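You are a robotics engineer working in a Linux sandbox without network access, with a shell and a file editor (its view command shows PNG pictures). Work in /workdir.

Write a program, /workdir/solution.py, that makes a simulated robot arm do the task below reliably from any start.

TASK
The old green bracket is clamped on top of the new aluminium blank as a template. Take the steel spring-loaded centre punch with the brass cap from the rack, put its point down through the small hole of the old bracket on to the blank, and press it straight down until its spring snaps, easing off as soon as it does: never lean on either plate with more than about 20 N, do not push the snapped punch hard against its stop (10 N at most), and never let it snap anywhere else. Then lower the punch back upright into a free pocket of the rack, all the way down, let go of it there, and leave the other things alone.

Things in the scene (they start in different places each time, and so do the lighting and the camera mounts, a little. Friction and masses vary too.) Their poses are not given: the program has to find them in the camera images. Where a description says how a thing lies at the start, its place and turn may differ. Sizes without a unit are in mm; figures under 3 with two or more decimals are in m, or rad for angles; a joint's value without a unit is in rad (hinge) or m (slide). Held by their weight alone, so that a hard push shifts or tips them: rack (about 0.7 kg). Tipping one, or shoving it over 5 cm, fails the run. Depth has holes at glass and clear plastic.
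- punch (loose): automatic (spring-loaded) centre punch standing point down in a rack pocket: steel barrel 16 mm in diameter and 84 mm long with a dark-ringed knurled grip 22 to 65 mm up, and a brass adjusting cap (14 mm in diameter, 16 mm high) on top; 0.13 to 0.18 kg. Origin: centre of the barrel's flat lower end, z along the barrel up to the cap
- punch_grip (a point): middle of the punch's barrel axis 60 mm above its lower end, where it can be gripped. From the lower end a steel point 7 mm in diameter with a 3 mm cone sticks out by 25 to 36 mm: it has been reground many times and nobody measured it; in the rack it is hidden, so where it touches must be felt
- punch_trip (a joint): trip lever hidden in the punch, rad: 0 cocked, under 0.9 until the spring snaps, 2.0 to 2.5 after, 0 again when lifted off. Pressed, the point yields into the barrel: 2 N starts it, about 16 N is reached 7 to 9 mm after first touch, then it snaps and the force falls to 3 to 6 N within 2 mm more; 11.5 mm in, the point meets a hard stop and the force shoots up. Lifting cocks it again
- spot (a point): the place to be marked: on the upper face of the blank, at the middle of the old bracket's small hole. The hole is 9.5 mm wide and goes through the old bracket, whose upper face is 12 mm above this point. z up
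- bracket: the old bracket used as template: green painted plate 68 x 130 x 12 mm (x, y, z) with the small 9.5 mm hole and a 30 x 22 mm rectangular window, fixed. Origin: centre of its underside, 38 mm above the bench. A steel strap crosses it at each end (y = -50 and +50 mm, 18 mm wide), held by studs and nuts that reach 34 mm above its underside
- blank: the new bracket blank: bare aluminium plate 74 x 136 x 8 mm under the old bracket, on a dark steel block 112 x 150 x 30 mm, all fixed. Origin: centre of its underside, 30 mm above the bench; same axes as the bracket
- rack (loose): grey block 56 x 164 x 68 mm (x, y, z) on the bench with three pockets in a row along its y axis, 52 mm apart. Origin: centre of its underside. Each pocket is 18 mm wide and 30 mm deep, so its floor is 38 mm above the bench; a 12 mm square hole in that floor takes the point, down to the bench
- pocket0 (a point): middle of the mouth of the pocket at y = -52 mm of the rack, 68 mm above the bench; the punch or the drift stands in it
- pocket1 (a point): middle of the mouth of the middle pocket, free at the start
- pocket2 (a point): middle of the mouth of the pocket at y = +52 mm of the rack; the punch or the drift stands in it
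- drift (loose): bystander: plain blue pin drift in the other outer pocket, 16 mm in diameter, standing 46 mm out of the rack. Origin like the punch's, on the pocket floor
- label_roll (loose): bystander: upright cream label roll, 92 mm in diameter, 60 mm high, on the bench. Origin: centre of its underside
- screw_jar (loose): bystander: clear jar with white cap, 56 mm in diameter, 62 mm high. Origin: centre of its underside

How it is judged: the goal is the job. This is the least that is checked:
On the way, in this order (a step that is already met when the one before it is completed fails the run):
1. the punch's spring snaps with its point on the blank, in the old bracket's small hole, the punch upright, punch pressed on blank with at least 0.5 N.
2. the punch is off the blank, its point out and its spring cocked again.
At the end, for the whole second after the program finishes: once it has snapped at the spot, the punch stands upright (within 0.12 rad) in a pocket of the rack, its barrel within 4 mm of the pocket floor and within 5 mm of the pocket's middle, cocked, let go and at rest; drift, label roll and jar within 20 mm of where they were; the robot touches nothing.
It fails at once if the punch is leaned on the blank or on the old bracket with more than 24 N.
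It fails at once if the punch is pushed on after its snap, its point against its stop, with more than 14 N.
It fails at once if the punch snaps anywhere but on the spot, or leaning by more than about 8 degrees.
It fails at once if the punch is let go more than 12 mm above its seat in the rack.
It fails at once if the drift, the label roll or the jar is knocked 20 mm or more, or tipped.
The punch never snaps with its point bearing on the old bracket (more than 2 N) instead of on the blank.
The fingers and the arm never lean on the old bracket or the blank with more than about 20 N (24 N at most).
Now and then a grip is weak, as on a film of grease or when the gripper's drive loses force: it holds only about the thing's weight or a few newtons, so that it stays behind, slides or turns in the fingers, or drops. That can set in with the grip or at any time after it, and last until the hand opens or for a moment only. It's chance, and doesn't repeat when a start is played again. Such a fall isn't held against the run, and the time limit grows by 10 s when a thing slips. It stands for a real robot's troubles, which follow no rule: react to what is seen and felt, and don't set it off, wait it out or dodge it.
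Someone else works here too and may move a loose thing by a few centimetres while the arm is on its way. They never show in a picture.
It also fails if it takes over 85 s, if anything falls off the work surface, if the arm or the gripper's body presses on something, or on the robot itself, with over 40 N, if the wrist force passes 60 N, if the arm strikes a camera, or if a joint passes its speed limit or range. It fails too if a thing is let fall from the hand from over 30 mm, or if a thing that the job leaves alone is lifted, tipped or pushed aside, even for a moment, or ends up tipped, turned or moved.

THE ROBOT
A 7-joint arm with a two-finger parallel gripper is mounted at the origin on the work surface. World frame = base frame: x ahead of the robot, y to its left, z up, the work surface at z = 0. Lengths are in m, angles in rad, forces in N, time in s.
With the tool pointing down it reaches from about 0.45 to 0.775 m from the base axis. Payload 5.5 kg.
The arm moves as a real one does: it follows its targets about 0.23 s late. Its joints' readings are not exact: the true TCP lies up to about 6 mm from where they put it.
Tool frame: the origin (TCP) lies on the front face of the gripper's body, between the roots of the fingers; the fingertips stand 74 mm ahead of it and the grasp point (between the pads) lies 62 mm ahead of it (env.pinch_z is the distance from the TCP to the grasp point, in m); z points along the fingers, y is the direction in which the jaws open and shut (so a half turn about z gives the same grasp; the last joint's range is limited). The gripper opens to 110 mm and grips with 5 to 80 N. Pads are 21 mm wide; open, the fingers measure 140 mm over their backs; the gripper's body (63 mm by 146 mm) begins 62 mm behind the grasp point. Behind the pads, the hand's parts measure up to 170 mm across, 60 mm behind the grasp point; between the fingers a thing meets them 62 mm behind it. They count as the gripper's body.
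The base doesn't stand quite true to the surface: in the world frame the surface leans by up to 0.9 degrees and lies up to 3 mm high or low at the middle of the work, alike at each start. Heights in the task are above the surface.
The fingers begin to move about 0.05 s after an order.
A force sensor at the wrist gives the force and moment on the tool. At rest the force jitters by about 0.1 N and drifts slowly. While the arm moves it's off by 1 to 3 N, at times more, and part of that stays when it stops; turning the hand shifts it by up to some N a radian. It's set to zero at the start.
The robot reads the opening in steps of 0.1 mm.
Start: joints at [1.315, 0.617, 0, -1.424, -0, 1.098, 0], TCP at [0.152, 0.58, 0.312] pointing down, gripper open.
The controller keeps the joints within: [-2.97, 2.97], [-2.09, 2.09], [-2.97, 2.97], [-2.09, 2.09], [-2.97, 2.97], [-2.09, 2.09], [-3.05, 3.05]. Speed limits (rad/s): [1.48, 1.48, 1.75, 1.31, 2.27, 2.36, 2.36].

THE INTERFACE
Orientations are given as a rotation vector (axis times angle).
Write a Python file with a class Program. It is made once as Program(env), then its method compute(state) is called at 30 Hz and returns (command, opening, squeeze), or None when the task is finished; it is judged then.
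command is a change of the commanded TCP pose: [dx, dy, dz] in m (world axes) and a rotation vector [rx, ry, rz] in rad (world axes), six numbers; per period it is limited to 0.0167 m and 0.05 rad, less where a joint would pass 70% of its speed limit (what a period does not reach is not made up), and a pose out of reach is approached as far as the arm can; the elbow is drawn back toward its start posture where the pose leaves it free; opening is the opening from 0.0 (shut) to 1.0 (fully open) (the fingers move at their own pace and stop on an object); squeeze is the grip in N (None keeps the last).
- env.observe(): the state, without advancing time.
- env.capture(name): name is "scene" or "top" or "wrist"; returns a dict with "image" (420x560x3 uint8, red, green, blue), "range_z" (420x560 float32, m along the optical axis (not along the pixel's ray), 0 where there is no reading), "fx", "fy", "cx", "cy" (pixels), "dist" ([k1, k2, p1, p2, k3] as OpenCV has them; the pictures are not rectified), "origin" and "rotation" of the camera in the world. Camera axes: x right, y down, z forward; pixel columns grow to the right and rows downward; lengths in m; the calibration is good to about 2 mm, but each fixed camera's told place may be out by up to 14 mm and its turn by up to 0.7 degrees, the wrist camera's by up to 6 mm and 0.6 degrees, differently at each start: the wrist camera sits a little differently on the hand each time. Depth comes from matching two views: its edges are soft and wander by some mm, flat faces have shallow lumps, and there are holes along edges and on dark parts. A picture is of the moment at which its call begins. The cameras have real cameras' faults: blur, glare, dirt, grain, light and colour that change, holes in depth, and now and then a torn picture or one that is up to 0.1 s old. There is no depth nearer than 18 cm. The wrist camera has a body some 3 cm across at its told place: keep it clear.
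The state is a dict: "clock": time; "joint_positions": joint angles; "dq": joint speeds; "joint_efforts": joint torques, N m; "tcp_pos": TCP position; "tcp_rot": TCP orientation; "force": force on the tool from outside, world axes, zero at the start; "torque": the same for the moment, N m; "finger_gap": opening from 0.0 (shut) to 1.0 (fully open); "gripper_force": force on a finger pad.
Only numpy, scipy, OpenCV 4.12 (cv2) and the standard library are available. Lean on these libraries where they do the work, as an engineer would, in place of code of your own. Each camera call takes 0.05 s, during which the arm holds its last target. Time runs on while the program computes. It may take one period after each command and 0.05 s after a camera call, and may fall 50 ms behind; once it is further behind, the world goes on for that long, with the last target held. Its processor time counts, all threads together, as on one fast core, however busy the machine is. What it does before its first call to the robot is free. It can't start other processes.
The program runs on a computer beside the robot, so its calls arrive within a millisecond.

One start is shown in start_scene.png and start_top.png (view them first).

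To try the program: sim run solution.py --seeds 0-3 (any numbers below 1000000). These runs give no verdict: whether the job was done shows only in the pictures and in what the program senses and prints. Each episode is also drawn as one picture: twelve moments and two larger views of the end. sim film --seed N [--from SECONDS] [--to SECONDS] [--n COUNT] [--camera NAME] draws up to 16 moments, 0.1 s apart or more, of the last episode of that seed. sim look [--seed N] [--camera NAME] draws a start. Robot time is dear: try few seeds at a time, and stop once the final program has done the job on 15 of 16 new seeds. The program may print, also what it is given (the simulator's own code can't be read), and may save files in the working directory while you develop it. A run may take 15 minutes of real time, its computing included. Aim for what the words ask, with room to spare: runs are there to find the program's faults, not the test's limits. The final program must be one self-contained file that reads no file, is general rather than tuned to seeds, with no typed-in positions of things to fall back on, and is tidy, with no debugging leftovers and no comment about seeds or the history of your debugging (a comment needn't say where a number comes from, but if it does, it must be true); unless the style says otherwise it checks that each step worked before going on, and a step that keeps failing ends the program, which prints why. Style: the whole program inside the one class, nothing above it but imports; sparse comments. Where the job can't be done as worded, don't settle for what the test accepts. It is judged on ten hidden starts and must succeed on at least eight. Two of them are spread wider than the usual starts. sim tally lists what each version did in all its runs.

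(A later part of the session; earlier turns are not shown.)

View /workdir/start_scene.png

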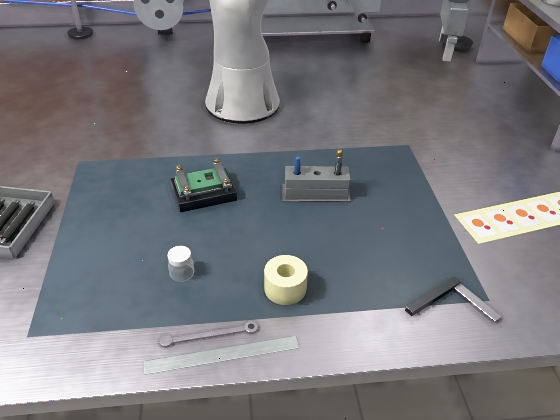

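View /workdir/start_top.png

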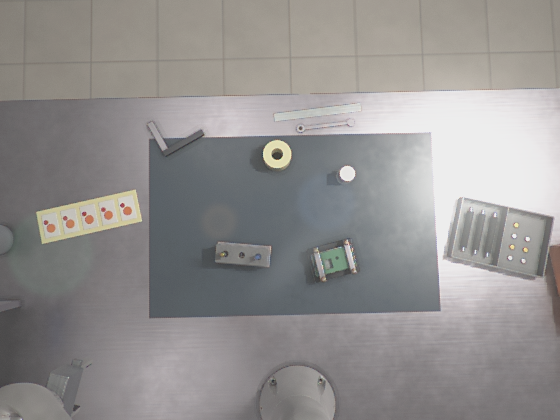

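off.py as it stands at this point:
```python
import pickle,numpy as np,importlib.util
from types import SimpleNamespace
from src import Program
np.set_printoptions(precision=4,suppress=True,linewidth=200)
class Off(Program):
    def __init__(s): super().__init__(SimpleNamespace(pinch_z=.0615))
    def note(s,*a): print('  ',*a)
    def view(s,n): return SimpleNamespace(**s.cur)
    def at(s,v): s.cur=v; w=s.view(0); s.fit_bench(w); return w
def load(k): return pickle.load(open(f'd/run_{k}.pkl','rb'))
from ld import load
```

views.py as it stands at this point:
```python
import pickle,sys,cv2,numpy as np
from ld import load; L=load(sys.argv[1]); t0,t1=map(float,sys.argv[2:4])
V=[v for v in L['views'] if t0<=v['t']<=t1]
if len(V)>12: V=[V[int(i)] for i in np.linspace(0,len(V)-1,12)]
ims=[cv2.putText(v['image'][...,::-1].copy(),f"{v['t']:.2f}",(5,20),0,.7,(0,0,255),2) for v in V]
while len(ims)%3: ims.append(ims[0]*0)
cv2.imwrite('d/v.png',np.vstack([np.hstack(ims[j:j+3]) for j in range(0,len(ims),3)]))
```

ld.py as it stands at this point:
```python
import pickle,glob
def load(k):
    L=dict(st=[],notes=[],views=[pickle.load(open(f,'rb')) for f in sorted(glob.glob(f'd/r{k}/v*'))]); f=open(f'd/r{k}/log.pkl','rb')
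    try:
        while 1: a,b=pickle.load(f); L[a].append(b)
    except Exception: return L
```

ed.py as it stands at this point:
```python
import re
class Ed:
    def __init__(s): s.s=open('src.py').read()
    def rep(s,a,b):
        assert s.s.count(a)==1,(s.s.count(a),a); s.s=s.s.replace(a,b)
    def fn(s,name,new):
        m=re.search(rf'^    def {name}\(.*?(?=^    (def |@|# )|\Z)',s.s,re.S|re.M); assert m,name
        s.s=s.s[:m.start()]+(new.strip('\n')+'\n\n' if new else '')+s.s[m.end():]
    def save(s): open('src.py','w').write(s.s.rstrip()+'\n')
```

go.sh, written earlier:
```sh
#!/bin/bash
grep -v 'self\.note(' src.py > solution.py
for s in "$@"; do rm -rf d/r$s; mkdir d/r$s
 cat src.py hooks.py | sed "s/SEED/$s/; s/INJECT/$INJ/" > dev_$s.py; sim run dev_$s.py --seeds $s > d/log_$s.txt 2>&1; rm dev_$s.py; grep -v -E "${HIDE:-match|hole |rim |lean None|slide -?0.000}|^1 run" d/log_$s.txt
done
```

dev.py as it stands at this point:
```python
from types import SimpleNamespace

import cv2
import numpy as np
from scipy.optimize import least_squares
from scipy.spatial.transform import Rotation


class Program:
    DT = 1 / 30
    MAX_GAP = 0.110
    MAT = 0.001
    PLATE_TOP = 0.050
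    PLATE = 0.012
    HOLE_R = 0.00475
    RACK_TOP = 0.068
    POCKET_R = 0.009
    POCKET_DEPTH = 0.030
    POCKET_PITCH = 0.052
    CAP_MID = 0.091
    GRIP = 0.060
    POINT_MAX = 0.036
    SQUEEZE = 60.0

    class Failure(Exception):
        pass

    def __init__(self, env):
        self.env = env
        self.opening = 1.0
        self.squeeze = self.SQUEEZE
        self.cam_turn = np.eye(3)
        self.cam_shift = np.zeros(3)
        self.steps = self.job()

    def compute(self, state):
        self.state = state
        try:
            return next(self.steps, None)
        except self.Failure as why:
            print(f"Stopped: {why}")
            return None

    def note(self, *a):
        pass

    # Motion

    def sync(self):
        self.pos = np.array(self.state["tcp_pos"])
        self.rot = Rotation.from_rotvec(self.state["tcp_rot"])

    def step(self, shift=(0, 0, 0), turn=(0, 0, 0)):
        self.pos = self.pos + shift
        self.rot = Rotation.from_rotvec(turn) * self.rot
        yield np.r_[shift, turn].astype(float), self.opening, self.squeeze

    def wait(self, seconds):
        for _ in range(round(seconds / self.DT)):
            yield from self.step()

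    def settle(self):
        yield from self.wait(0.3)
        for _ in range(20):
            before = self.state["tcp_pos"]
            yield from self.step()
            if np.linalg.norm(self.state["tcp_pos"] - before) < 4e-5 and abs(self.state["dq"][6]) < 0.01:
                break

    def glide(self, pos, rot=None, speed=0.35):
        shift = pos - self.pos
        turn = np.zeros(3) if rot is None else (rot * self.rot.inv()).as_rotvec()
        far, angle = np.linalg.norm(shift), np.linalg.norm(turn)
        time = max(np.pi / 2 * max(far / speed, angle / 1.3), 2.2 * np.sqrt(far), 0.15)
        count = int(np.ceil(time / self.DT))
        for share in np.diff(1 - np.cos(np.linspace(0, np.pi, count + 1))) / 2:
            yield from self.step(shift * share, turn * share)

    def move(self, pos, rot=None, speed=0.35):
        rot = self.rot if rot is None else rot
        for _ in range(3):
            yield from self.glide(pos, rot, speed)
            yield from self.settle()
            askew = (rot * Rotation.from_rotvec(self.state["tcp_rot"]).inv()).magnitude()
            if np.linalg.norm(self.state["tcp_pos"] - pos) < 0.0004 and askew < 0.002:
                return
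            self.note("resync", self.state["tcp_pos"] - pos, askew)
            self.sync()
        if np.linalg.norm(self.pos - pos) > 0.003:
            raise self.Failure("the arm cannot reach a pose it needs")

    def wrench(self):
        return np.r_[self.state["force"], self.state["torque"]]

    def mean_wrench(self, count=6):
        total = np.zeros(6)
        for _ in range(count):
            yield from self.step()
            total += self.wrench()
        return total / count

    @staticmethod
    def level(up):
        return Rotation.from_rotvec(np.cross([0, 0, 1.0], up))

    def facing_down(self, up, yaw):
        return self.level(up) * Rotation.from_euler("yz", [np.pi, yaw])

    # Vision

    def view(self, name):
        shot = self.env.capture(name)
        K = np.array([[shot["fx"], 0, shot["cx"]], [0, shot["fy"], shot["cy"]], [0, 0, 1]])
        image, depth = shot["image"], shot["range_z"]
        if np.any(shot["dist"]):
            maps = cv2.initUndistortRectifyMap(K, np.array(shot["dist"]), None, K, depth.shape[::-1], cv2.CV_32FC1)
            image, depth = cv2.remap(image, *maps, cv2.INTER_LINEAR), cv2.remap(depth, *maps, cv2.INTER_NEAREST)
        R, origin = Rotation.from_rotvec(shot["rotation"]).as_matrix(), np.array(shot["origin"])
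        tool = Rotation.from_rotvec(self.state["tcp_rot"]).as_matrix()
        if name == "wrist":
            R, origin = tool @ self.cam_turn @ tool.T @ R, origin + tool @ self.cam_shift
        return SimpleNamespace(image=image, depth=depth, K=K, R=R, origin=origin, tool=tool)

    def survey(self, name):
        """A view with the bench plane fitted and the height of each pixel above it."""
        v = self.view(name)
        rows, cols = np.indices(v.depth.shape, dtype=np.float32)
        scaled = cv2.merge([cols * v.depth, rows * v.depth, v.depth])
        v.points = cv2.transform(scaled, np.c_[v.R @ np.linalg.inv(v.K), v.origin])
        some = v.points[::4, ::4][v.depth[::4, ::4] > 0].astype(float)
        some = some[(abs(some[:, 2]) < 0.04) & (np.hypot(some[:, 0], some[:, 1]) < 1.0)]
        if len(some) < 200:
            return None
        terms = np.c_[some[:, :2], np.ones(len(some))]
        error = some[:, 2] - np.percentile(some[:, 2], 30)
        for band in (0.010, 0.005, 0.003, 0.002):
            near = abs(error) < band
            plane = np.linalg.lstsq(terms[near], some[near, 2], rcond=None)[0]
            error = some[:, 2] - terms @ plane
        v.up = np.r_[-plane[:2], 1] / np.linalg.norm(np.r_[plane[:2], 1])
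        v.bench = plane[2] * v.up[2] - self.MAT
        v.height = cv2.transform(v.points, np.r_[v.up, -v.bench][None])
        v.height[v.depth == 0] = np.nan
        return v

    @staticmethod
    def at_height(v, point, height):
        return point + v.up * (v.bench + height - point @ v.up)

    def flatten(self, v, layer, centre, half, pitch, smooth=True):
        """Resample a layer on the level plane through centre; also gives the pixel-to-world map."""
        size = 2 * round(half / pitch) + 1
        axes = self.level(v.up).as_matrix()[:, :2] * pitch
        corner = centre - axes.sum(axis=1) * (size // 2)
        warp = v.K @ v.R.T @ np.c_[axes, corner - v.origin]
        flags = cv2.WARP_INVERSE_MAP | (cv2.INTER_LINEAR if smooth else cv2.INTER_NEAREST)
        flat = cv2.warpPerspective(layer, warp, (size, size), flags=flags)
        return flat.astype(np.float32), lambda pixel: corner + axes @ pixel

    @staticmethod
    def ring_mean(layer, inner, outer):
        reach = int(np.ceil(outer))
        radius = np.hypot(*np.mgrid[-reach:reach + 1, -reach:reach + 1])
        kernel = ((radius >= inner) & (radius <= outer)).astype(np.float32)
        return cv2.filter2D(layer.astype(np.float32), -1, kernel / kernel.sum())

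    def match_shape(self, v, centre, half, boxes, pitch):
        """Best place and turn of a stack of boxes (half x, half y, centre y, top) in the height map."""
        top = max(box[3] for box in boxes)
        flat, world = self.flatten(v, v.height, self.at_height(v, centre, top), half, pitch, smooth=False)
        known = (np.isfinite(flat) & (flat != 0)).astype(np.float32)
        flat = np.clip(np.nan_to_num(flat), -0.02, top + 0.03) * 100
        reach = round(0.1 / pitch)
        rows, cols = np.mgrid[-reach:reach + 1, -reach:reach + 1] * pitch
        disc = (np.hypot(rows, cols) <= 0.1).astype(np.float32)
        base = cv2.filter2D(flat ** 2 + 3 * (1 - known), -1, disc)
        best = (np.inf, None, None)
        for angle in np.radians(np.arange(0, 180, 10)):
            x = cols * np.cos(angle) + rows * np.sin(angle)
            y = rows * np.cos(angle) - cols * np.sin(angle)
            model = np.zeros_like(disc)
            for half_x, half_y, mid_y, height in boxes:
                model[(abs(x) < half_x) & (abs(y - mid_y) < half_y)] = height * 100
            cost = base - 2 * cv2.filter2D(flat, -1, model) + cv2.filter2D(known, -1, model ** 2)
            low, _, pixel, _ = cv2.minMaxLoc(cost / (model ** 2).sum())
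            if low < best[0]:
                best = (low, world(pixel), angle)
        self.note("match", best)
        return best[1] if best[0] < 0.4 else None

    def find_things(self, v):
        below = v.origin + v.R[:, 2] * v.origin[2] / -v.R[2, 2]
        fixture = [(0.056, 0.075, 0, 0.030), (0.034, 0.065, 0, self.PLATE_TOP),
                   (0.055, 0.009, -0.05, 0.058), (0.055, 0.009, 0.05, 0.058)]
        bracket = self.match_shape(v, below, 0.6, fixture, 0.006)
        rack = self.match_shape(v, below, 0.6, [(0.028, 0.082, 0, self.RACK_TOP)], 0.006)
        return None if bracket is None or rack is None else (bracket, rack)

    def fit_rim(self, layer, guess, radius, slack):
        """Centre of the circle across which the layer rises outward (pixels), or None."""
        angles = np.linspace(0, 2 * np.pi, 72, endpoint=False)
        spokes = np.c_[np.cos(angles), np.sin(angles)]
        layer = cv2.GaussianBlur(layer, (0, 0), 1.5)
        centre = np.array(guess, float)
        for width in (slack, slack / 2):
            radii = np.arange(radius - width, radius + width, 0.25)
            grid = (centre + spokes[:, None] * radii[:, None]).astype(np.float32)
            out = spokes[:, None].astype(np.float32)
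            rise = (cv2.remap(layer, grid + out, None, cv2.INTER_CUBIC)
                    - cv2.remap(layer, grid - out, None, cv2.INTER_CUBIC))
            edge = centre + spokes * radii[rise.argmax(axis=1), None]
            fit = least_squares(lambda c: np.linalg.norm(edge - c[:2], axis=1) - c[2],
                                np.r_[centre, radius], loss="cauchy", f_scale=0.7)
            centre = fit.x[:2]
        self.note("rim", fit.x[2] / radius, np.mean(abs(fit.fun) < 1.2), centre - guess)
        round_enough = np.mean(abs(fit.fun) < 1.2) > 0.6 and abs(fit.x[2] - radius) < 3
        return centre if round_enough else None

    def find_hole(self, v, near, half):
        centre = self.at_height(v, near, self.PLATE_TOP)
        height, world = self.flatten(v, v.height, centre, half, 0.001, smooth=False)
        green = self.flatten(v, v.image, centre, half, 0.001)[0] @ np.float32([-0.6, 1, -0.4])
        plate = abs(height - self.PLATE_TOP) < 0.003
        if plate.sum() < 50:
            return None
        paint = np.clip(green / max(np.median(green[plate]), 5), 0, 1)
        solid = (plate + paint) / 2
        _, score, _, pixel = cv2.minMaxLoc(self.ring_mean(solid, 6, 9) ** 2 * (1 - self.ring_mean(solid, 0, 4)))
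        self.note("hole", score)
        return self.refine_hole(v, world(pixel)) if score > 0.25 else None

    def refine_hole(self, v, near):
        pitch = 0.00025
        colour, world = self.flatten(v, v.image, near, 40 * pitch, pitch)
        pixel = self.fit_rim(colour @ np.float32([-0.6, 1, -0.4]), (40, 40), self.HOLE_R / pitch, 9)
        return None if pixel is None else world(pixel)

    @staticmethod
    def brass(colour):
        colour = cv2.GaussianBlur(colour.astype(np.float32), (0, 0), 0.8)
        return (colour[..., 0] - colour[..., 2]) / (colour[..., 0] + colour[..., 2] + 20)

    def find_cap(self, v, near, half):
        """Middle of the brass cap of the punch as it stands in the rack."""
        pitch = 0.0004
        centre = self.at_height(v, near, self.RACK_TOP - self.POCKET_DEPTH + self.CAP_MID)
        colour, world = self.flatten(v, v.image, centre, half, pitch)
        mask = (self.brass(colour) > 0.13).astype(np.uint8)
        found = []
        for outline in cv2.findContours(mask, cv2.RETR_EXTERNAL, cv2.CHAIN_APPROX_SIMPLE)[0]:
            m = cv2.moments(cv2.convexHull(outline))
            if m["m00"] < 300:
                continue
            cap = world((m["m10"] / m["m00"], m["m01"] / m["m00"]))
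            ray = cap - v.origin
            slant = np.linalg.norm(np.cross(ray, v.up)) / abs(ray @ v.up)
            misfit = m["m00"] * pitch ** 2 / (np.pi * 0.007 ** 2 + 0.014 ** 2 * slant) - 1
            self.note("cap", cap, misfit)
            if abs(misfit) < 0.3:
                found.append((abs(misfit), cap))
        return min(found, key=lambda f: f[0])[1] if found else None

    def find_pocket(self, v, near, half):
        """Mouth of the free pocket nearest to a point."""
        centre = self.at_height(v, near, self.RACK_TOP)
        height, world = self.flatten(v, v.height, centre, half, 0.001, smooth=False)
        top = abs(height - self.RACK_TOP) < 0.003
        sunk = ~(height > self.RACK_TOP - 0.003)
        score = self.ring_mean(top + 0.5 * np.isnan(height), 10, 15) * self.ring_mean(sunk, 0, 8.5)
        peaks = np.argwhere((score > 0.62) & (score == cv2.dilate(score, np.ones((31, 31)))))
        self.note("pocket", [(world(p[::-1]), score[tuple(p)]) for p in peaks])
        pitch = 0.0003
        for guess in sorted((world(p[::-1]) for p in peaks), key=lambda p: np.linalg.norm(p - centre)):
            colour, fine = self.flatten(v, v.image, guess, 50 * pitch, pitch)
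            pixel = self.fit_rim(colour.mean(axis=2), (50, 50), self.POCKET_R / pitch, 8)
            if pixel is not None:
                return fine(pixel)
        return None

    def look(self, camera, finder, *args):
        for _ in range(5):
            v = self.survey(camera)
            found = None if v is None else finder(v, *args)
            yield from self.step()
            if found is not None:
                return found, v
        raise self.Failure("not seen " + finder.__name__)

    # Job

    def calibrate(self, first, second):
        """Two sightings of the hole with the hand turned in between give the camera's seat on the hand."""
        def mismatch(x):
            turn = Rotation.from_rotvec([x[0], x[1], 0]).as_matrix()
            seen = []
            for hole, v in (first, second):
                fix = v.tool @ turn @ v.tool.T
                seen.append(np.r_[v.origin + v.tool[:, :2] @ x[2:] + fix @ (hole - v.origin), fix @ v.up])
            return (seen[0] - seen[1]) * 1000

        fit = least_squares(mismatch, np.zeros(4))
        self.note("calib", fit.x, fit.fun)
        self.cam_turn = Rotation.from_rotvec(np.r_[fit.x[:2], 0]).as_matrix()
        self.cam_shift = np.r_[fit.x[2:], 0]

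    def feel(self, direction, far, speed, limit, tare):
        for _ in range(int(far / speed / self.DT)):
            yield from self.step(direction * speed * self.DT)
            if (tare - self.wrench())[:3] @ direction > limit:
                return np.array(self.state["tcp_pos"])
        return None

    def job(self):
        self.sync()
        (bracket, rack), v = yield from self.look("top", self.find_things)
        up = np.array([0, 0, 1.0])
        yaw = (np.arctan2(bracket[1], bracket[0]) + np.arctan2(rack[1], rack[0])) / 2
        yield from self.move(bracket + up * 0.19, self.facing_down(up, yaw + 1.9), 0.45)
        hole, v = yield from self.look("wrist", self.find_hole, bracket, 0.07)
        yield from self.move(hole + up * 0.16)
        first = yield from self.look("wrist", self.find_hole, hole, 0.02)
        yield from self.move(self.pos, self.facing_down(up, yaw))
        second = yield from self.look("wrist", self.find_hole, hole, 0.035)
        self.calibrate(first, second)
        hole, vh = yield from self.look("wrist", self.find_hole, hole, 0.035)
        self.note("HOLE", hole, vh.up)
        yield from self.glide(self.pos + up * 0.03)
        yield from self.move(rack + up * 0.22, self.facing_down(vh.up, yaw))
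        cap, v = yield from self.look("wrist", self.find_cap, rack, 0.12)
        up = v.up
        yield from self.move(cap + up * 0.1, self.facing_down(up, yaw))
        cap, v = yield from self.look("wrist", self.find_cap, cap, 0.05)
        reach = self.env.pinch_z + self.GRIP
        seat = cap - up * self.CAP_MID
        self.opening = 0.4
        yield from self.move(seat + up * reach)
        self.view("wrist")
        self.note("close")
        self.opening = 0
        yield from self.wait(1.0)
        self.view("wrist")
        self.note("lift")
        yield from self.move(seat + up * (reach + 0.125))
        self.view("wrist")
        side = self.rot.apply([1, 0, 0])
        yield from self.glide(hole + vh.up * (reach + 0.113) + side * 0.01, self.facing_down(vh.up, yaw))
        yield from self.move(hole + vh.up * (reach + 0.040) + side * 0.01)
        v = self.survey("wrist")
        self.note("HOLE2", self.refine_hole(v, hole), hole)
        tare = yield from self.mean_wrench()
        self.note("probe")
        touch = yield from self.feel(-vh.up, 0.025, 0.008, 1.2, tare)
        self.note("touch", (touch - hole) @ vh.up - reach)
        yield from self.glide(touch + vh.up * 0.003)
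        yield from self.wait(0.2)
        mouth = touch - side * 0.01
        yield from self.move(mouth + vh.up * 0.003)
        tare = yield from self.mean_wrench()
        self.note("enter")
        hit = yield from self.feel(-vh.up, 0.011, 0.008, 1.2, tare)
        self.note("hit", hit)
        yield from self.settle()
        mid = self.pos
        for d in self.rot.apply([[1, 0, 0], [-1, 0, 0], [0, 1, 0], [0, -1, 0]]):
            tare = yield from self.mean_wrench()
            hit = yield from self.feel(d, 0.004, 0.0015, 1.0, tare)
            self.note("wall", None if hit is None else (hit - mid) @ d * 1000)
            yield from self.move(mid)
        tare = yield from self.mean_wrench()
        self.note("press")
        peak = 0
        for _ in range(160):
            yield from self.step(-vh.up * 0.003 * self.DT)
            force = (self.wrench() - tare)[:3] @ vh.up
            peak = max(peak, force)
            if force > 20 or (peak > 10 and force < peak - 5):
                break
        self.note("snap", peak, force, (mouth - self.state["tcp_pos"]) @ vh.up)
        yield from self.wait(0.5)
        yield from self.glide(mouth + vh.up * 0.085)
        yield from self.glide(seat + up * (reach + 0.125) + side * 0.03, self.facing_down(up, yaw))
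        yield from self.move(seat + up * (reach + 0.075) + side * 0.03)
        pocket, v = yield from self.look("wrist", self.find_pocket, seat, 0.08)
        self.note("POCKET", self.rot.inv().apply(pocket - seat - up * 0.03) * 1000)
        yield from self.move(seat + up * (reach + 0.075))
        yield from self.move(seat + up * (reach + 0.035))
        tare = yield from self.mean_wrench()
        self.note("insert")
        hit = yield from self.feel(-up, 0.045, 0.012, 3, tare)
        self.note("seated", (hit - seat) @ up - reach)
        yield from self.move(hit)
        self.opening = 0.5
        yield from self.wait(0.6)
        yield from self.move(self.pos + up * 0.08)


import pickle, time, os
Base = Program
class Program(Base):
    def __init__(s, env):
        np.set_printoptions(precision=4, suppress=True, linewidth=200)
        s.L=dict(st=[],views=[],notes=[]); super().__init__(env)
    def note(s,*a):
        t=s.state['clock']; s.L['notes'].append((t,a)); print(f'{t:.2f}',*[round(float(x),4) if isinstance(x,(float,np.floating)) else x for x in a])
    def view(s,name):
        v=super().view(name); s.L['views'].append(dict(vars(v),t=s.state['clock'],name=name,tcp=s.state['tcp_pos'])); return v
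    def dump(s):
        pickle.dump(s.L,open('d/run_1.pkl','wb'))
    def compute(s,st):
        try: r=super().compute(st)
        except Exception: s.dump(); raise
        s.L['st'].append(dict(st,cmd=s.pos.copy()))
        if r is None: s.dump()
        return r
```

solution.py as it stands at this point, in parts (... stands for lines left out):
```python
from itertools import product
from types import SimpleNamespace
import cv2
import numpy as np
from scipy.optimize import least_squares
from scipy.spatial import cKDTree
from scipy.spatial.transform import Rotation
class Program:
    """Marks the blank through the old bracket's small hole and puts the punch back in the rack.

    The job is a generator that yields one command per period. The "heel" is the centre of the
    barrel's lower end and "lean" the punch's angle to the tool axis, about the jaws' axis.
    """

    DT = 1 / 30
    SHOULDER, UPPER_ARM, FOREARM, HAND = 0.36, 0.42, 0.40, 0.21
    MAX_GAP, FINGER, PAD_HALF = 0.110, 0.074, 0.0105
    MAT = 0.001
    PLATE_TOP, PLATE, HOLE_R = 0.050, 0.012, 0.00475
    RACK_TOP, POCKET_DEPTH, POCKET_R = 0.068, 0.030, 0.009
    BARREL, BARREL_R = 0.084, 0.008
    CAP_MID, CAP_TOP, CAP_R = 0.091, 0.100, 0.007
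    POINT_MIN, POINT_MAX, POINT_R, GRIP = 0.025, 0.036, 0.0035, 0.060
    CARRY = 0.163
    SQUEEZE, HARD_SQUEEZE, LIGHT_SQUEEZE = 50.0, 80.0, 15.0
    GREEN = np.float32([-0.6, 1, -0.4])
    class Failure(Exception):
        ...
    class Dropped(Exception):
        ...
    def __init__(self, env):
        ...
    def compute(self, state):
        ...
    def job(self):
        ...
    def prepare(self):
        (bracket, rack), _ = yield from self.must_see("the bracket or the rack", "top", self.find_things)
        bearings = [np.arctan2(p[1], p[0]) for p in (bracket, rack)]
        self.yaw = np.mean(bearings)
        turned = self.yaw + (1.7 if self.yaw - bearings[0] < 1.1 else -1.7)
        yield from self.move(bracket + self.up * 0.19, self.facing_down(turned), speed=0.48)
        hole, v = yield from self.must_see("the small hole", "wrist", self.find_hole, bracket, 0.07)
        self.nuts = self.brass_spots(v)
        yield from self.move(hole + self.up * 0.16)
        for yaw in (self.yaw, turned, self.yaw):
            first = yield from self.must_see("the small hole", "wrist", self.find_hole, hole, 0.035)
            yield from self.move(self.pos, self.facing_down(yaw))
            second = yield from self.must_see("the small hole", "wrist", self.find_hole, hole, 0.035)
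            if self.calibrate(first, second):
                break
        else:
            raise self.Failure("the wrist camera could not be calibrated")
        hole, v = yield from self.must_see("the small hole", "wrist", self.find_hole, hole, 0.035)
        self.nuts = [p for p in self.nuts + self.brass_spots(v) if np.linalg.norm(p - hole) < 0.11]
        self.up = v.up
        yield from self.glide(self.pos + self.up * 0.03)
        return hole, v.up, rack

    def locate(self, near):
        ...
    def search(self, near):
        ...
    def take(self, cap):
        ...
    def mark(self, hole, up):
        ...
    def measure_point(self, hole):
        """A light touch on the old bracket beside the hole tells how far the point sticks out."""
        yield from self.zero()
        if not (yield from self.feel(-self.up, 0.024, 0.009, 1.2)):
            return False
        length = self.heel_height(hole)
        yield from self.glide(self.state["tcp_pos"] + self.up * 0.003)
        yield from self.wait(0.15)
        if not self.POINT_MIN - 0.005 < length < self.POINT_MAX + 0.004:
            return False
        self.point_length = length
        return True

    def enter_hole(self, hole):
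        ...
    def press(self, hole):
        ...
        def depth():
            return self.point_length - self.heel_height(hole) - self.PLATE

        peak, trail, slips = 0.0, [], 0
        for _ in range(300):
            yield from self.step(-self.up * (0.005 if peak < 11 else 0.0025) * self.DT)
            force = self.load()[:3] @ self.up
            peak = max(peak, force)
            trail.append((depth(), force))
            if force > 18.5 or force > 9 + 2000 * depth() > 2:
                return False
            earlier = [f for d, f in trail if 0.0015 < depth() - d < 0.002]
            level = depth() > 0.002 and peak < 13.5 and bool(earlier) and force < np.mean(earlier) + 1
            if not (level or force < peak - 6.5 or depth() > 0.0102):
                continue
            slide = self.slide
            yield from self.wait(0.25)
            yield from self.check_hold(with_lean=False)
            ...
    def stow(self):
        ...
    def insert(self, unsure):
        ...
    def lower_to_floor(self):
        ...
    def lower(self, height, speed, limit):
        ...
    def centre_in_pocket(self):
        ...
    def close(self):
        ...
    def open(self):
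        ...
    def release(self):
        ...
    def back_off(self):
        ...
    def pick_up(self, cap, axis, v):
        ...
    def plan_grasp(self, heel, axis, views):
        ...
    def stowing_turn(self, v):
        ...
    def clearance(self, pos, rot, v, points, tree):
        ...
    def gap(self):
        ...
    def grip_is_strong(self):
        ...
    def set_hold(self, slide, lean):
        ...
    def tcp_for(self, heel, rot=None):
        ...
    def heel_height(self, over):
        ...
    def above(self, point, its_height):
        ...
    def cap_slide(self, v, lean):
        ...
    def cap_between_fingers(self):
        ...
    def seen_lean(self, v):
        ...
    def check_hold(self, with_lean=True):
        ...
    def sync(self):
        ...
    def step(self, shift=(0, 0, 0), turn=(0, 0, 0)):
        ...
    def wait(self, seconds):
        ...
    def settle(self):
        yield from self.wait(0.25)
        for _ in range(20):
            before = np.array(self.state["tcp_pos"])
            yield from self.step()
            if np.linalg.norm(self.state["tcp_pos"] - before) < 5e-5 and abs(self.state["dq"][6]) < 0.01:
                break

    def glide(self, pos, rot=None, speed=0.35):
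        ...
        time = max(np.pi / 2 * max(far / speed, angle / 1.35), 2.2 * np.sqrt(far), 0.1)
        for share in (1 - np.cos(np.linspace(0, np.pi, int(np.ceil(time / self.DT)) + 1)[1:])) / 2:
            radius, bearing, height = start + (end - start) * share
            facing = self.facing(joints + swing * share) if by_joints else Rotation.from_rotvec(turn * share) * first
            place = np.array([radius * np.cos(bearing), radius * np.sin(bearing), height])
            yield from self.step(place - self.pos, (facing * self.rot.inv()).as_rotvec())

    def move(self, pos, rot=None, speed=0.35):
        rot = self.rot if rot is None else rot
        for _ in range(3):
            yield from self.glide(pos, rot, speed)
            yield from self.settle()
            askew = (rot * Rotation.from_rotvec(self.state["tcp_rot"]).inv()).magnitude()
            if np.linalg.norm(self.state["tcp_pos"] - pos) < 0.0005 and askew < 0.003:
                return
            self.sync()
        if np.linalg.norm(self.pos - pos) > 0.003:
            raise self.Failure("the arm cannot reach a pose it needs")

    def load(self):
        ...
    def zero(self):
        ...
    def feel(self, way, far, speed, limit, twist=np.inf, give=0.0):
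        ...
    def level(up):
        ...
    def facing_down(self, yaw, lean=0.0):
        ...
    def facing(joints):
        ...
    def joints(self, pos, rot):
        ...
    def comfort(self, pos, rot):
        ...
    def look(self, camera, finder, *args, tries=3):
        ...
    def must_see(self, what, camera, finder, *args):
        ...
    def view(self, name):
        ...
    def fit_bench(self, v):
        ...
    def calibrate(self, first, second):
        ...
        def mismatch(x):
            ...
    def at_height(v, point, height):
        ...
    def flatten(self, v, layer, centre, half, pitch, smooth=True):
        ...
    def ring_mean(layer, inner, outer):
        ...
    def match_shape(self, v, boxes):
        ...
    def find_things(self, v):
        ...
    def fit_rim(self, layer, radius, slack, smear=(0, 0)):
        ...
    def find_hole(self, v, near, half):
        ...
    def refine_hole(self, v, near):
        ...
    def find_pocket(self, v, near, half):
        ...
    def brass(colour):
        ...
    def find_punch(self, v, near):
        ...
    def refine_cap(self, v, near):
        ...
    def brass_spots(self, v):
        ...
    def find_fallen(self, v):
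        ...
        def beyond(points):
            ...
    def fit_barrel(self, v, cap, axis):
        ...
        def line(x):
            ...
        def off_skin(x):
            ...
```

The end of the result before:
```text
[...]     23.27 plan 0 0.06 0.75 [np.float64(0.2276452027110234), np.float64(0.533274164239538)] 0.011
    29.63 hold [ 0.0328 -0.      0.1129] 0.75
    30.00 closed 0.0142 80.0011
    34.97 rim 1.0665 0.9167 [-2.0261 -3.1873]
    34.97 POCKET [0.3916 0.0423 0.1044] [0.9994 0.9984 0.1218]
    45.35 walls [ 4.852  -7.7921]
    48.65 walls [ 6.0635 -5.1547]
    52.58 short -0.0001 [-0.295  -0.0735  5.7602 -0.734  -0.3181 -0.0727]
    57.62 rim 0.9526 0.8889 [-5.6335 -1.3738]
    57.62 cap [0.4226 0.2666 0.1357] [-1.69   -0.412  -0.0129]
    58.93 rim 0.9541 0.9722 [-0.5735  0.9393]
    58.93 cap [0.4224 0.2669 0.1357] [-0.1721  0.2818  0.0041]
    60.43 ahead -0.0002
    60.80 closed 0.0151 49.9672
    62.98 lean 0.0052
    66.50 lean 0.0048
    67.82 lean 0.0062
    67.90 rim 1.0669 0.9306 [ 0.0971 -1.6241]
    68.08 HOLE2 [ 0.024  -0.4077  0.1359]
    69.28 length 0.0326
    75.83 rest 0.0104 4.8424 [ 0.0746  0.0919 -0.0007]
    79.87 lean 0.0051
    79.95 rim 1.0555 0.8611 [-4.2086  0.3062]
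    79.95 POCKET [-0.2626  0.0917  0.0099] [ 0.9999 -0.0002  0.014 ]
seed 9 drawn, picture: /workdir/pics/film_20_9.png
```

```bash
cd /workdir; cat > a.py <<'E'
from off import *
from scipy.spatial.transform import Rotation as R
import time
L=load(6); p=Off(); v=p.at(L['views'][-1]); p.up=v.up; p.mount=(v.tool.T@v.R,v.tool.T@(v.origin-v.tcp))
cap,axis=p.find_fallen(v)
oc=p.comfort; ol=p.clearance; n=[0]
def c(pos,rot):
    if n[0]<30: print('q',p.joints(pos,rot),oc(pos,rot))
    return oc(pos,rot)
def l(*a):
    n[0]+=1
    if n[0]<30: print(round(ol(*a),4),end=' ')
    return ol(*a)
p.comfort=c;p.clearance=l
try: p.plan_grasp(cap-axis*.091,axis,[p.at(L['views'][-4]),v])
except Exception as e: print(e)
L=load(9)
for s in L['st']:
    if 14.0<s['clock']<14.85: print(round(s['clock'],2),(s['cmd'][2]*1e3).round(2),(s['tcp_pos'][2]*1e3).round(2))
for s in L['st'][::30]:
    if 22<s['clock']<59: print(round(s['clock'],1),s['joint_positions'],s['tcp_pos'])
E
python3 a.py; python3 views.py 6 21.6 30; sim film --seed 9 --from 27 --to 56 --n 12
```

View /workdir/d/v.png

```text
   fallen? [ 0.5522 -0.2322  0.0606] 0.5364853677921098 [-0.1355 -0.4169  0.8988]
   fallen? [ 0.6698 -0.1914  0.0085] 0.9485595465219273 [-0.0349 -0.9994  0.    ]
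   barrel [ 0.6717 -0.1914  0.0075] [-0.0454 -0.9988 -0.0189] 0.0076347573583499025 -0.005559034248303296 0.0006609851179926769 2990
q [-0.4998  1.4687  0.     -0.6649  0.7364  1.4899 -2.276 ] 0.3149417494068637
q [-0.5023  1.2136  0.     -0.7892  0.7325  1.5885 -2.19  ] 0.41149726489755545
-0.0702 -0.0692 -0.0682 -0.0672 -0.0662 -0.0652 -0.0642 -0.0632 -0.0622 -0.0612 -0.0602 -0.0592 -0.0582 q [-0.4998  1.4687  0.     -0.6649  0.7364  1.4899  0.8656] 0.3149417494068637
q [-0.5023  1.2136  0.     -0.7892  0.7325  1.5885  0.9516] 0.41149726489755545
-0.0702 -0.0692 -0.0682 -0.0672 -0.0662 -0.0652 -0.0642 -0.0632 -0.0622 -0.0612 -0.0602 -0.0592 -0.0582 q [-0.537   1.6263  0.     -0.4426  0.8721  1.686  -2.2489] 0.09257879995658669
q [-0.5395  1.3265  0.     -0.6723  0.8783  1.7326 -2.196 ] 0.2673963595862958
-0.0655 -0.0645 -0.0635 the fallen punch lies where the hand cannot grip it
14.03 218.26 234.81
14.07 212.77 233.86
14.1 206.93 232.39
14.13 200.9 230.33
14.17 194.87 227.67
14.2 189.02 224.37
14.23 183.54 220.6
14.27 178.58 216.35
14.3 174.3 211.72
14.33 170.83 206.83
14.37 168.27 201.82
14.4 166.7 196.82
14.43 166.17 191.97
14.47 166.17 187.43
14.5 166.17 183.3
14.53 166.17 179.72
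14.57 166.17 176.75
14.6 166.17 174.39
14.63 166.17 172.46
14.67 166.17 170.96
14.7 166.17 169.81
14.73 166.17 168.93
14.77 166.17 168.25
14.8 166.17 167.74
14.83 166.17 167.35
22.6 [-0.0208  0.544  -0.0203 -1.786   0.0326  0.8113 -0.0648] [ 0.5074 -0.0157  0.2346]
23.8 [-0.0488  0.5707 -0.0163 -1.7591  0.0652  0.8472 -0.0289] [ 0.5095 -0.0228  0.229 ]
24.8 [-0.2645  0.8126  0.0013 -1.456   0.4474  1.3082  0.4475] [ 0.5402 -0.0551  0.2171]
25.8 [-0.4132  0.9267  0.105  -1.3538  0.5596  1.4491  0.6838] [ 0.5534 -0.0709  0.2126]
26.8 [-0.452   1.0236  0.1711 -1.3404  0.5082  1.365   0.6728] [ 0.5541 -0.0704  0.1577]
27.8 [-0.4726  1.1788  0.2109 -1.2908  0.4625  1.2693  0.641 ] [ 0.5537 -0.069   0.0747]
28.8 [-0.49    1.1915  0.2409 -1.2867  0.4338  1.2577  0.6553] [ 0.5538 -0.0689  0.07  ]
29.8 [-0.5007  1.2085  0.2598 -1.2797  0.414   1.2469  0.6623] [ 0.5538 -0.0688  0.0626]
30.8 [-0.5131  1.1533  0.2777 -1.3056  0.4059  1.2691  0.6882] [ 0.5538 -0.0693  0.0928]
31.8 [-0.5391  0.8915  0.3129 -1.3485  0.4293  1.4508  0.8084] [ 0.5539 -0.0717  0.2498]
32.8 [-0.271   0.7535  0.3287 -1.4351  0.2436  1.3436  0.8268] [0.5418 0.0552 0.2739]
33.8 [ 0.2796  0.5249  0.3453 -1.682  -0.1195  1.0154  0.7984] [0.438  0.2767 0.2889]
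34.8 [ 0.4399  0.4747  0.2651 -1.7355 -0.1371  0.9398  0.7525] [0.4094 0.3097 0.2917]
35.9 [ 0.5659  0.4855  0.1396 -1.7115 -0.1431  0.9908  0.8786] [0.4078 0.3098 0.2898]
36.9 [ 0.927   0.5741 -0.1409 -1.6608 -0.3682  1.1511  1.6529] [0.4001 0.3102 0.2807]
37.9 [ 1.1623  0.6449 -0.3223 -1.6908 -0.5384  1.1667  2.2189] [0.395  0.3107 0.2753]
38.9 [ 1.1641  0.7264 -0.3218 -1.7024 -0.5403  1.0918  2.2814] [0.3952 0.3114 0.2302]
39.9 [ 1.1668  0.7426 -0.3256 -1.7033 -0.5366  1.0766  2.2881] [0.3953 0.3115 0.2217]
40.9 [ 1.1687  0.7693 -0.3283 -1.7034 -0.5329  1.0539  2.3001] [0.3953 0.3117 0.208 ]
41.9 [ 1.1707  0.7995 -0.331  -1.7022 -0.5286  1.0292  2.3131] [0.3954 0.3119 0.1926]
42.9 [ 1.1696  0.7993 -0.3374 -1.7068 -0.5281  1.0217  2.3088] [0.3972 0.3088 0.1922]
43.9 [ 1.1793  0.8029 -0.3361 -1.6981 -0.5207  1.0317  2.3114] [0.3938 0.3147 0.1923]
44.9 [ 1.185   0.8051 -0.3364 -1.6934 -0.5161  1.0367  2.3121] [0.392  0.3178 0.1923]
45.9 [ 1.1788  0.8047 -0.3411 -1.6963 -0.5183  1.0291  2.3059] [0.3958 0.3139 0.1923]
46.9 [ 1.1779  0.8071 -0.3423 -1.6914 -0.5167  1.0303  2.3028] [0.3972 0.3147 0.1923]
47.9 [ 1.1874  0.7972 -0.3443 -1.714  -0.5185  1.0228  2.3134] [0.3907 0.3109 0.1922]
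48.9 [ 1.1816  0.804  -0.3438 -1.699  -0.5167  1.0274  2.3059] [0.3951 0.3134 0.1922]
49.9 [ 1.1811  0.8272 -0.343  -1.697  -0.515   1.0098  2.317 ] [0.3951 0.3136 0.1804]
50.9 [ 1.1812  0.847  -0.343  -1.6948 -0.513   0.9951  2.3257] [0.3952 0.3138 0.1706]
51.9 [ 1.1813  0.8824 -0.3428 -1.6894 -0.5096  0.9702  2.3408] [0.3953 0.314  0.1531]
52.9 [ 1.1831  0.8883 -0.3453 -1.6884 -0.5069  0.9658  2.3415] [0.3953 0.314  0.1505]
53.9 [ 1.2409  0.7796 -0.3292 -1.6323 -0.4785  1.144   2.3026] [0.3715 0.354  0.2209]
54.9 [ 1.1457  0.6734 -0.27   -1.6253 -0.4326  1.201   2.0494] [0.3783 0.3434 0.2636]
55.9 [ 0.7732  0.5383 -0.0574 -1.6785 -0.2155  1.0892  1.225 ] [0.4048 0.3016 0.2781]
56.9 [ 0.5134  0.4442  0.0709 -1.7725 -0.0393  0.923   0.6159] [0.4217 0.2695 0.2894]
58.1 [ 0.5159  0.4463  0.0567 -1.7832 -0.0189  0.9001  0.5741] [0.4226 0.2676 0.2848]
picture: /workdir/pics/part_1_9.png
```

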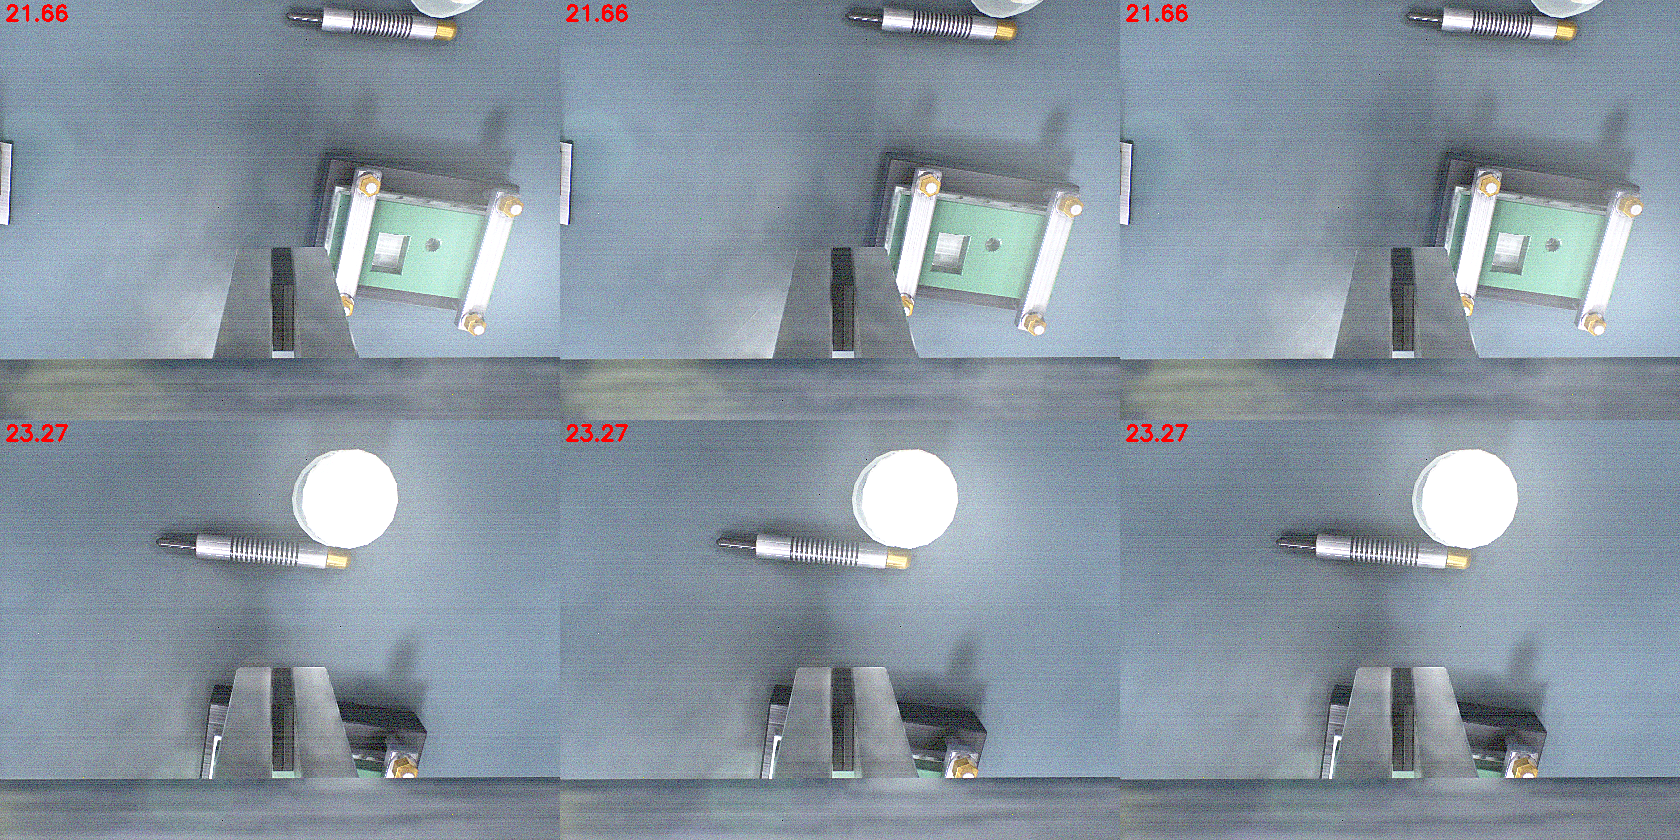

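```bash
cd /workdir; python3 - <<'E'
from ld import load
import numpy as np
for k in (6,7,8,9):
    S=load(k)['st']; e=np.array([s['tcp_pos'][2]-s['cmd'][2] for s in S]); c=np.array([s['cmd'][2] for s in S]); t=np.array([s['clock'] for s in S])
    r=[e[i+1]/e[i] for i in range(7,len(S)-1) if abs(c[i+1]-c[i-7])<1e-9 and abs(e[i])>4e-4 and t[i+1]-t[i]<.04]
    print(k,-1/30/np.log(np.median(r)))
from ed import Ed
e=Ed()
e.fn('glide','''
    def glide(self, pos, rot=None, speed=0.45):
        """Smooth move, on an arc about the base; a large tilt goes the way the wrist joints allow."""
        first, last = self.rot, self.rot if rot is None else rot
        turn = (last * first.inv()).as_rotvec()
        start, end = (np.array([np.hypot(*p[:2]), np.arctan2(p[1], p[0]), p[2]]) for p in (self.pos, pos))
        far, angle = np.linalg.norm((end - start) * (1, max(start[0], end[0]), 1)), np.linalg.norm(turn)
        joints = self.joints(self.pos, first)
        swing = self.joints(pos, last) - joints
        by_joints = np.linalg.norm(turn[:2]) > 0.3
        if by_joints:
            path = Rotation.concatenate([self.facing(joints + swing * k / 6) for k in range(7)])
            angle = 6 * (path[1:] * path[:-1].inv()).magnitude().max()
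        cruise = max(far / speed, angle / 1.35, (abs(swing) / self.JOINT_SPEEDS).max() / 0.58)
        time = max(min(1.6 * cruise, cruise + 0.37), 2.3 * np.sqrt(far), 1.1 * np.sqrt(angle), 0.15)
        count = int(np.ceil(time / self.DT))
        ticks = np.arange(count) + 0.5
        pace = np.sin(np.pi / 2 * np.minimum(np.minimum(ticks, count - ticks) / min(15, count / 2), 1))
        # The target runs a little ahead, which takes most of the tail out of the arm's lag.
        for share in np.r_[(pace.cumsum() + pace * self.LEAD / self.DT) / pace.sum(), 1]:
            radius, bearing, height = start + (end - start) * share
            facing = self.facing(joints + swing * share) if by_joints else Rotation.from_rotvec(turn * share) * first
            place = np.array([radius * np.cos(bearing), radius * np.sin(bearing), height])
            yield from self.step(place - self.pos, (facing * self.rot.inv()).as_rotvec())
''')
e.rep("def move(self, pos, rot=None, speed=0.35):","def move(self, pos, rot=None):")
e.rep("self.glide(pos, rot, speed)","self.glide(pos, rot)")
e.rep(", speed=0.48)",")")
e.rep("    DT = 1 / 30\n","    DT, LEAD = 1 / 30, 0.085\n    JOINT_SPEEDS = np.array([1.48, 1.48, 1.75, 1.31, 2.27, 2.36, 2.36])\n")
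e.rep("""        yield from self.wait(0.25)
        for _ in range(20):""","""        yield from self.wait(0.2)
        for _ in range(20):""")
e.rep("""        yield from self.glide(self.state["tcp_pos"] + self.up * 0.003)
        yield from self.wait(0.15)
""","""        yield from self.glide(self.state["tcp_pos"] + self.up * 0.003)
        yield from self.wait(0.1)
""")
e.save()
E
export HIDE='match|lean None|slide -?0.000|drop |top |slide -?0.0$|rim |hole |lean -?0.0[01]|cap |HOLE |drawn|printed'
./go.sh 10 11 12 13 14 15 16 17
```

```text
6 0.12136823222885028
7 0.11828281347185912
8 0.11916285195956904
9 0.11901209947360705
seed 10: ran (39.68 s, 0.11 s of it while the program computed)
  peaks (forces smoothed over 0.04 s; joint_speed as a share of its limit): {'wrist_N': 14.88, 'joint_speed': 0.52}
    7.71 calib [ 0.0058 -0.0015 -0.0029 -0.0036] -0.0034
    13.28 ahead 0.0003
    13.64 closed 0.0151 49.9976
    18.86 HOLE2 [ 0.0446 -0.2721  0.2003]
    19.99 length 0.0331
    26.34 rest 0.0106 3.8178 [ 0.0851  0.0858 -0.0089]
    29.32 POCKET [-0.032  -0.0386  0.2682] [-0.0008 -0.0036  0.2688]
    36.23 short -0.0002 [-0.7714  0.0494  2.6658 -0.0102  0.1357  0.0152]
    Done: the spot is marked and the punch stands in the rack.
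seed 11: ran (39.49 s, 0.09 s of it while the program computed)
  peaks (forces smoothed over 0.04 s; joint_speed as a share of its limit): {'wrist_N': 14.87, 'joint_speed': 0.5}
    7.06 calib [-0.0086 -0.0042 -0.0041 -0.0002] -0.0032
    12.49 ahead -0.0006
    12.86 closed 0.0151 49.9919
    18.51 HOLE2 [-0.0038 -0.3172  0.1787]
    19.94 length 0.0305
    26.23 rest 0.0104 5.0516 [0.0462 0.0874 0.0222]
    29.31 POCKET [ 0.2061 -0.4601  0.0898] [ 0.9993 -0.0015  0.1022]
    36.04 short -0.0 [-0.4761 -0.2511  2.3512 -0.0557  0.0987 -0.0006]
    Done: the spot is marked and the punch stands in the rack.
seed 12: ran (37.55 s, 0.08 s of it while the program computed)
  peaks (forces smoothed over 0.04 s; joint_speed as a share of its limit): {'wrist_N': 14.63, 'joint_speed': 0.49}
    6.45 calib [ 0.0051 -0.0035  0.0024 -0.0005] 0.0032
    11.92 ahead -0.0
    12.28 closed 0.0151 49.9994
    17.27 HOLE2 [ 0.1703 -0.3478  0.1696]
    18.20 length 0.0349
    24.45 rest 0.0101 4.7453 [0.0378 0.112  0.0326]
    27.17 POCKET [ 0.492  -0.6045  0.1145] [ 1.9995 -0.0019  0.1299]
    34.10 short -0.0001 [-0.1443 -0.186   3.814  -0.0439  0.1747  0.0143]
    Done: the spot is marked and the punch stands in the rack.
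seed 13: ran (39.32 s, 0.05 s of it while the program computed)
  peaks (forces smoothed over 0.04 s; joint_speed as a share of its limit): {'wrist_N': 14.96, 'joint_speed': 0.51}
    6.88 calib [-0.0048  0.0044 -0.0005  0.0017] 0.002
    12.32 ahead 0.0002
    12.68 closed 0.0151 49.9849
    17.97 HOLE2 [ 0.1172 -0.2362  0.1652]
    19.90 length 0.026
    26.25 rest 0.0104 4.352 [-0.053   0.0641 -0.0046]
    29.27 POCKET [0.5038 0.0722 0.2248] [ 0.9993 -0.0035  0.2251]
    35.87 short -0.0002 [-0.5194  0.1695  3.5168 -0.0836  0.1431  0.0164]
    Done: the spot is marked and the punch stands in the rack.
seed 14: ran (65.12 s)
  peaks (forces smoothed over 0.04 s; joint_speed as a share of its limit): {'wrist_N': 14.89, 'joint_speed': 0.5}
    7.03 calib [ 0.0047  0.0004 -0.002   0.0014] 0.0012
    12.67 ahead 0.0009
    13.03 closed 0.0151 49.9949
    18.28 HOLE2 [ 0.1316 -0.3534  0.1635]
    19.55 length 0.032
    23.67 slide -0.0024
    23.75 slide -0.0026
    The punch has moved in the fingers: -2.6 mm out, leaning 0.0 deg.
    23.75 rest 0.0016 6.0271 [0.0593 0.0162 0.0102]
    24.63 slide -0.0051
    24.72 slide -0.0052
    The punch has moved in the fingers: -5.2 mm out, leaning 0.0 deg.
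    24.72 rest 0.0017 5.8118 [0.0934 0.0258 0.0027]
    The punch did not snap; taking it back for a new grip.
    27.73 slide -0.0052
    27.73 POCKET [ 0.1907 -0.336   0.4629] [-0.0018 -0.0072  0.4672]
    34.63 slide -0.0054
    34.63 short -0.0006 [ 0.0222  0.2261  0.3715  0.0025  0.0052 -0.0047]
    39.02 ahead 0.0008
    39.38 closed 0.0151 49.9955
    44.67 HOLE2 [ 0.2202 -0.3819  0.1284]
    45.47 length 0.0321
    51.78 rest 0.0104 4.1027 [ 0.0677  0.0631 -0.0115]
    54.80 POCKET [0.0553 0.3724 0.4618] [-0.0017  0.9928  0.4713]
    61.70 short -0.0004 [-0.4948 -0.1948  2.1859 -0.0515  0.0947 -0.0139]
    Done: the spot is marked and the punch stands in the rack.
seed 15: ran (89.47 s)
  peaks (forces smoothed over 0.04 s; joint_speed as a share of its limit): {'wrist_N': 14.77, 'joint_speed': 0.51}
    7.23 calib [ 0.0039 -0.0104  0.0021 -0.0056] 0.002
    12.63 ahead 0.0001
    13.00 closed 0.0151 49.9998
    18.02 HOLE2 [ 0.1397 -0.296   0.1446]
    19.82 length 0.0273
    23.87 slide -0.002
    23.95 slide -0.0021
    The punch has moved in the fingers: -2.1 mm out, leaning 0.0 deg.
    23.95 rest 0.0017 5.4472 [ 0.0533 -0.0033 -0.0063]
    24.83 slide -0.0047
    24.92 slide -0.0048
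    The punch has moved in the fingers: -4.8 mm out, leaning 0.0 deg.
    24.92 rest 0.0016 5.2908 [ 0.0495 -0.013  -0.0165]
    The punch did not snap; taking it back for a new grip.
    27.67 slide -0.0048
    27.67 POCKET [ 0.4317 -0.391  -0.0106] [ 1.      0.0001 -0.0033]
    34.20 slide -0.0049
    34.20 short -0.0001 [ 0.2131 -0.4806  0.3441  0.0199 -0.0168  0.0081]
    38.65 ahead -0.0
    39.02 closed 0.0151 49.9991
    44.07 HOLE2 [ 0.1915 -0.3137  0.1658]
    44.87 length 0.0273
    49.05 slide -0.0024
    49.13 slide -0.0025
    The punch has moved in the fingers: -2.5 mm out, leaning 0.0 deg.
    49.13 rest 0.0019 6.0735 [ 0.0703 -0.0125 -0.0007]
    50.28 slide -0.0049
    50.37 slide -0.0051
    The punch has moved in the fingers: -5.1 mm out, leaning 0.0 deg.
    50.37 rest 0.0032 8.7 [ 0.1075 -0.003   0.0062]
    The punch did not snap; taking it back for a new grip.
    53.12 slide -0.0051
    53.12 POCKET [0.2771 0.3    0.0035] [1.     0.9999 0.0157]
    59.72 slide -0.0051
    59.72 short -0.0001 [ 0.7186  0.5497  0.9485 -0.0012 -0.0141 -0.0047]
    64.17 ahead 0.0001
    64.53 closed 0.0151 49.9989
    69.58 HOLE2 [ 0.2282 -0.3199  0.1774]
    70.42 length 0.0272
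    76.70 rest 0.0104 3.9629 [ 0.0151  0.066  -0.0001]
    79.48 POCKET [ 0.4227  0.2438 -0.0357] [ 1.0001  0.0006 -0.0376]
    86.02 short 0.0 [-0.567  -0.0935  2.2928  0.0029  0.1609 -0.0088]
    Done: the spot is marked and the punch stands in the rack.
seed 16: ran (65.46 s, 0.14 s of it while the program computed)
  peaks (forces smoothed over 0.04 s; joint_speed as a share of its limit): {'wrist_N': 14.55, 'joint_speed': 0.51}
    7.61 calib [-0.0029 -0.0043 -0.0025 -0.0021] 0.0016
    13.07 ahead -0.0
    13.44 closed 0.0151 49.994
    18.52 HOLE2 [-0.0254 -0.3404  0.1838]
    20.39 length 0.0266
    24.68 slide -0.0021
    24.76 slide -0.0022
    The punch has moved in the fingers: -2.2 mm out, leaning 0.0 deg.
    24.76 rest 0.0027 7.3247 [ 0.0855 -0.0246 -0.0003]
    26.01 slide -0.0044
    26.09 slide -0.0045
    The punch has moved in the fingers: -4.5 mm out, leaning 0.0 deg.
    26.09 rest 0.0043 10.2505 [ 0.1448 -0.0511  0.0152]
    The punch did not snap; taking it back for a new grip.
    28.98 slide -0.0044
    28.98 POCKET [ 0.2263 -0.414   0.0907] [ 0.9997 -0.0013  0.0985]
    35.54 slide -0.0044
    35.54 short -0.0003 [-0.0417  0.1536  2.0254  0.0299  0.0518 -0.0007]
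    39.99 ahead -0.0001
    40.36 closed 0.0151 49.9916
    45.48 HOLE2 [-0.0079 -0.4346  0.203 ]
    46.27 length 0.0266
    52.59 rest 0.0105 4.3427 [-0.0155  0.0776  0.0061]
    55.48 POCKET [0.3545 0.3183 0.0735] [ 0.9998 -0.0009  0.0711]
    62.01 short -0.0 [-0.2888 -0.2339  1.7875  0.0031  0.0708 -0.0134]
    Done: the spot is marked and the punch stands in the rack.
seed 17: ran (39.66 s, 0.06 s of it while the program computed)
  peaks (forces smoothed over 0.04 s; joint_speed as a share of its limit): {'wrist_N': 14.77, 'joint_speed': 0.53}
    7.62 calib [-0.0042 -0.0009  0.0037 -0.0022] 0.0034
    12.99 ahead -0.0001
    13.36 closed 0.0151 49.9981
    18.68 HOLE2 [ 0.1137 -0.2546  0.1491]
    20.04 length 0.0312
    26.39 rest 0.0103 3.8355 [ 0.0552  0.1039 -0.0026]
    29.44 POCKET [-0.0073  0.0294  0.1072] [ 0.9997 -0.0016  0.1094]
    36.21 short -0.0001 [-0.662  -0.3044  2.5477 -0.043   0.1438  0.0226]
    Done: the spot is marked and the punch stands in the rack.
```

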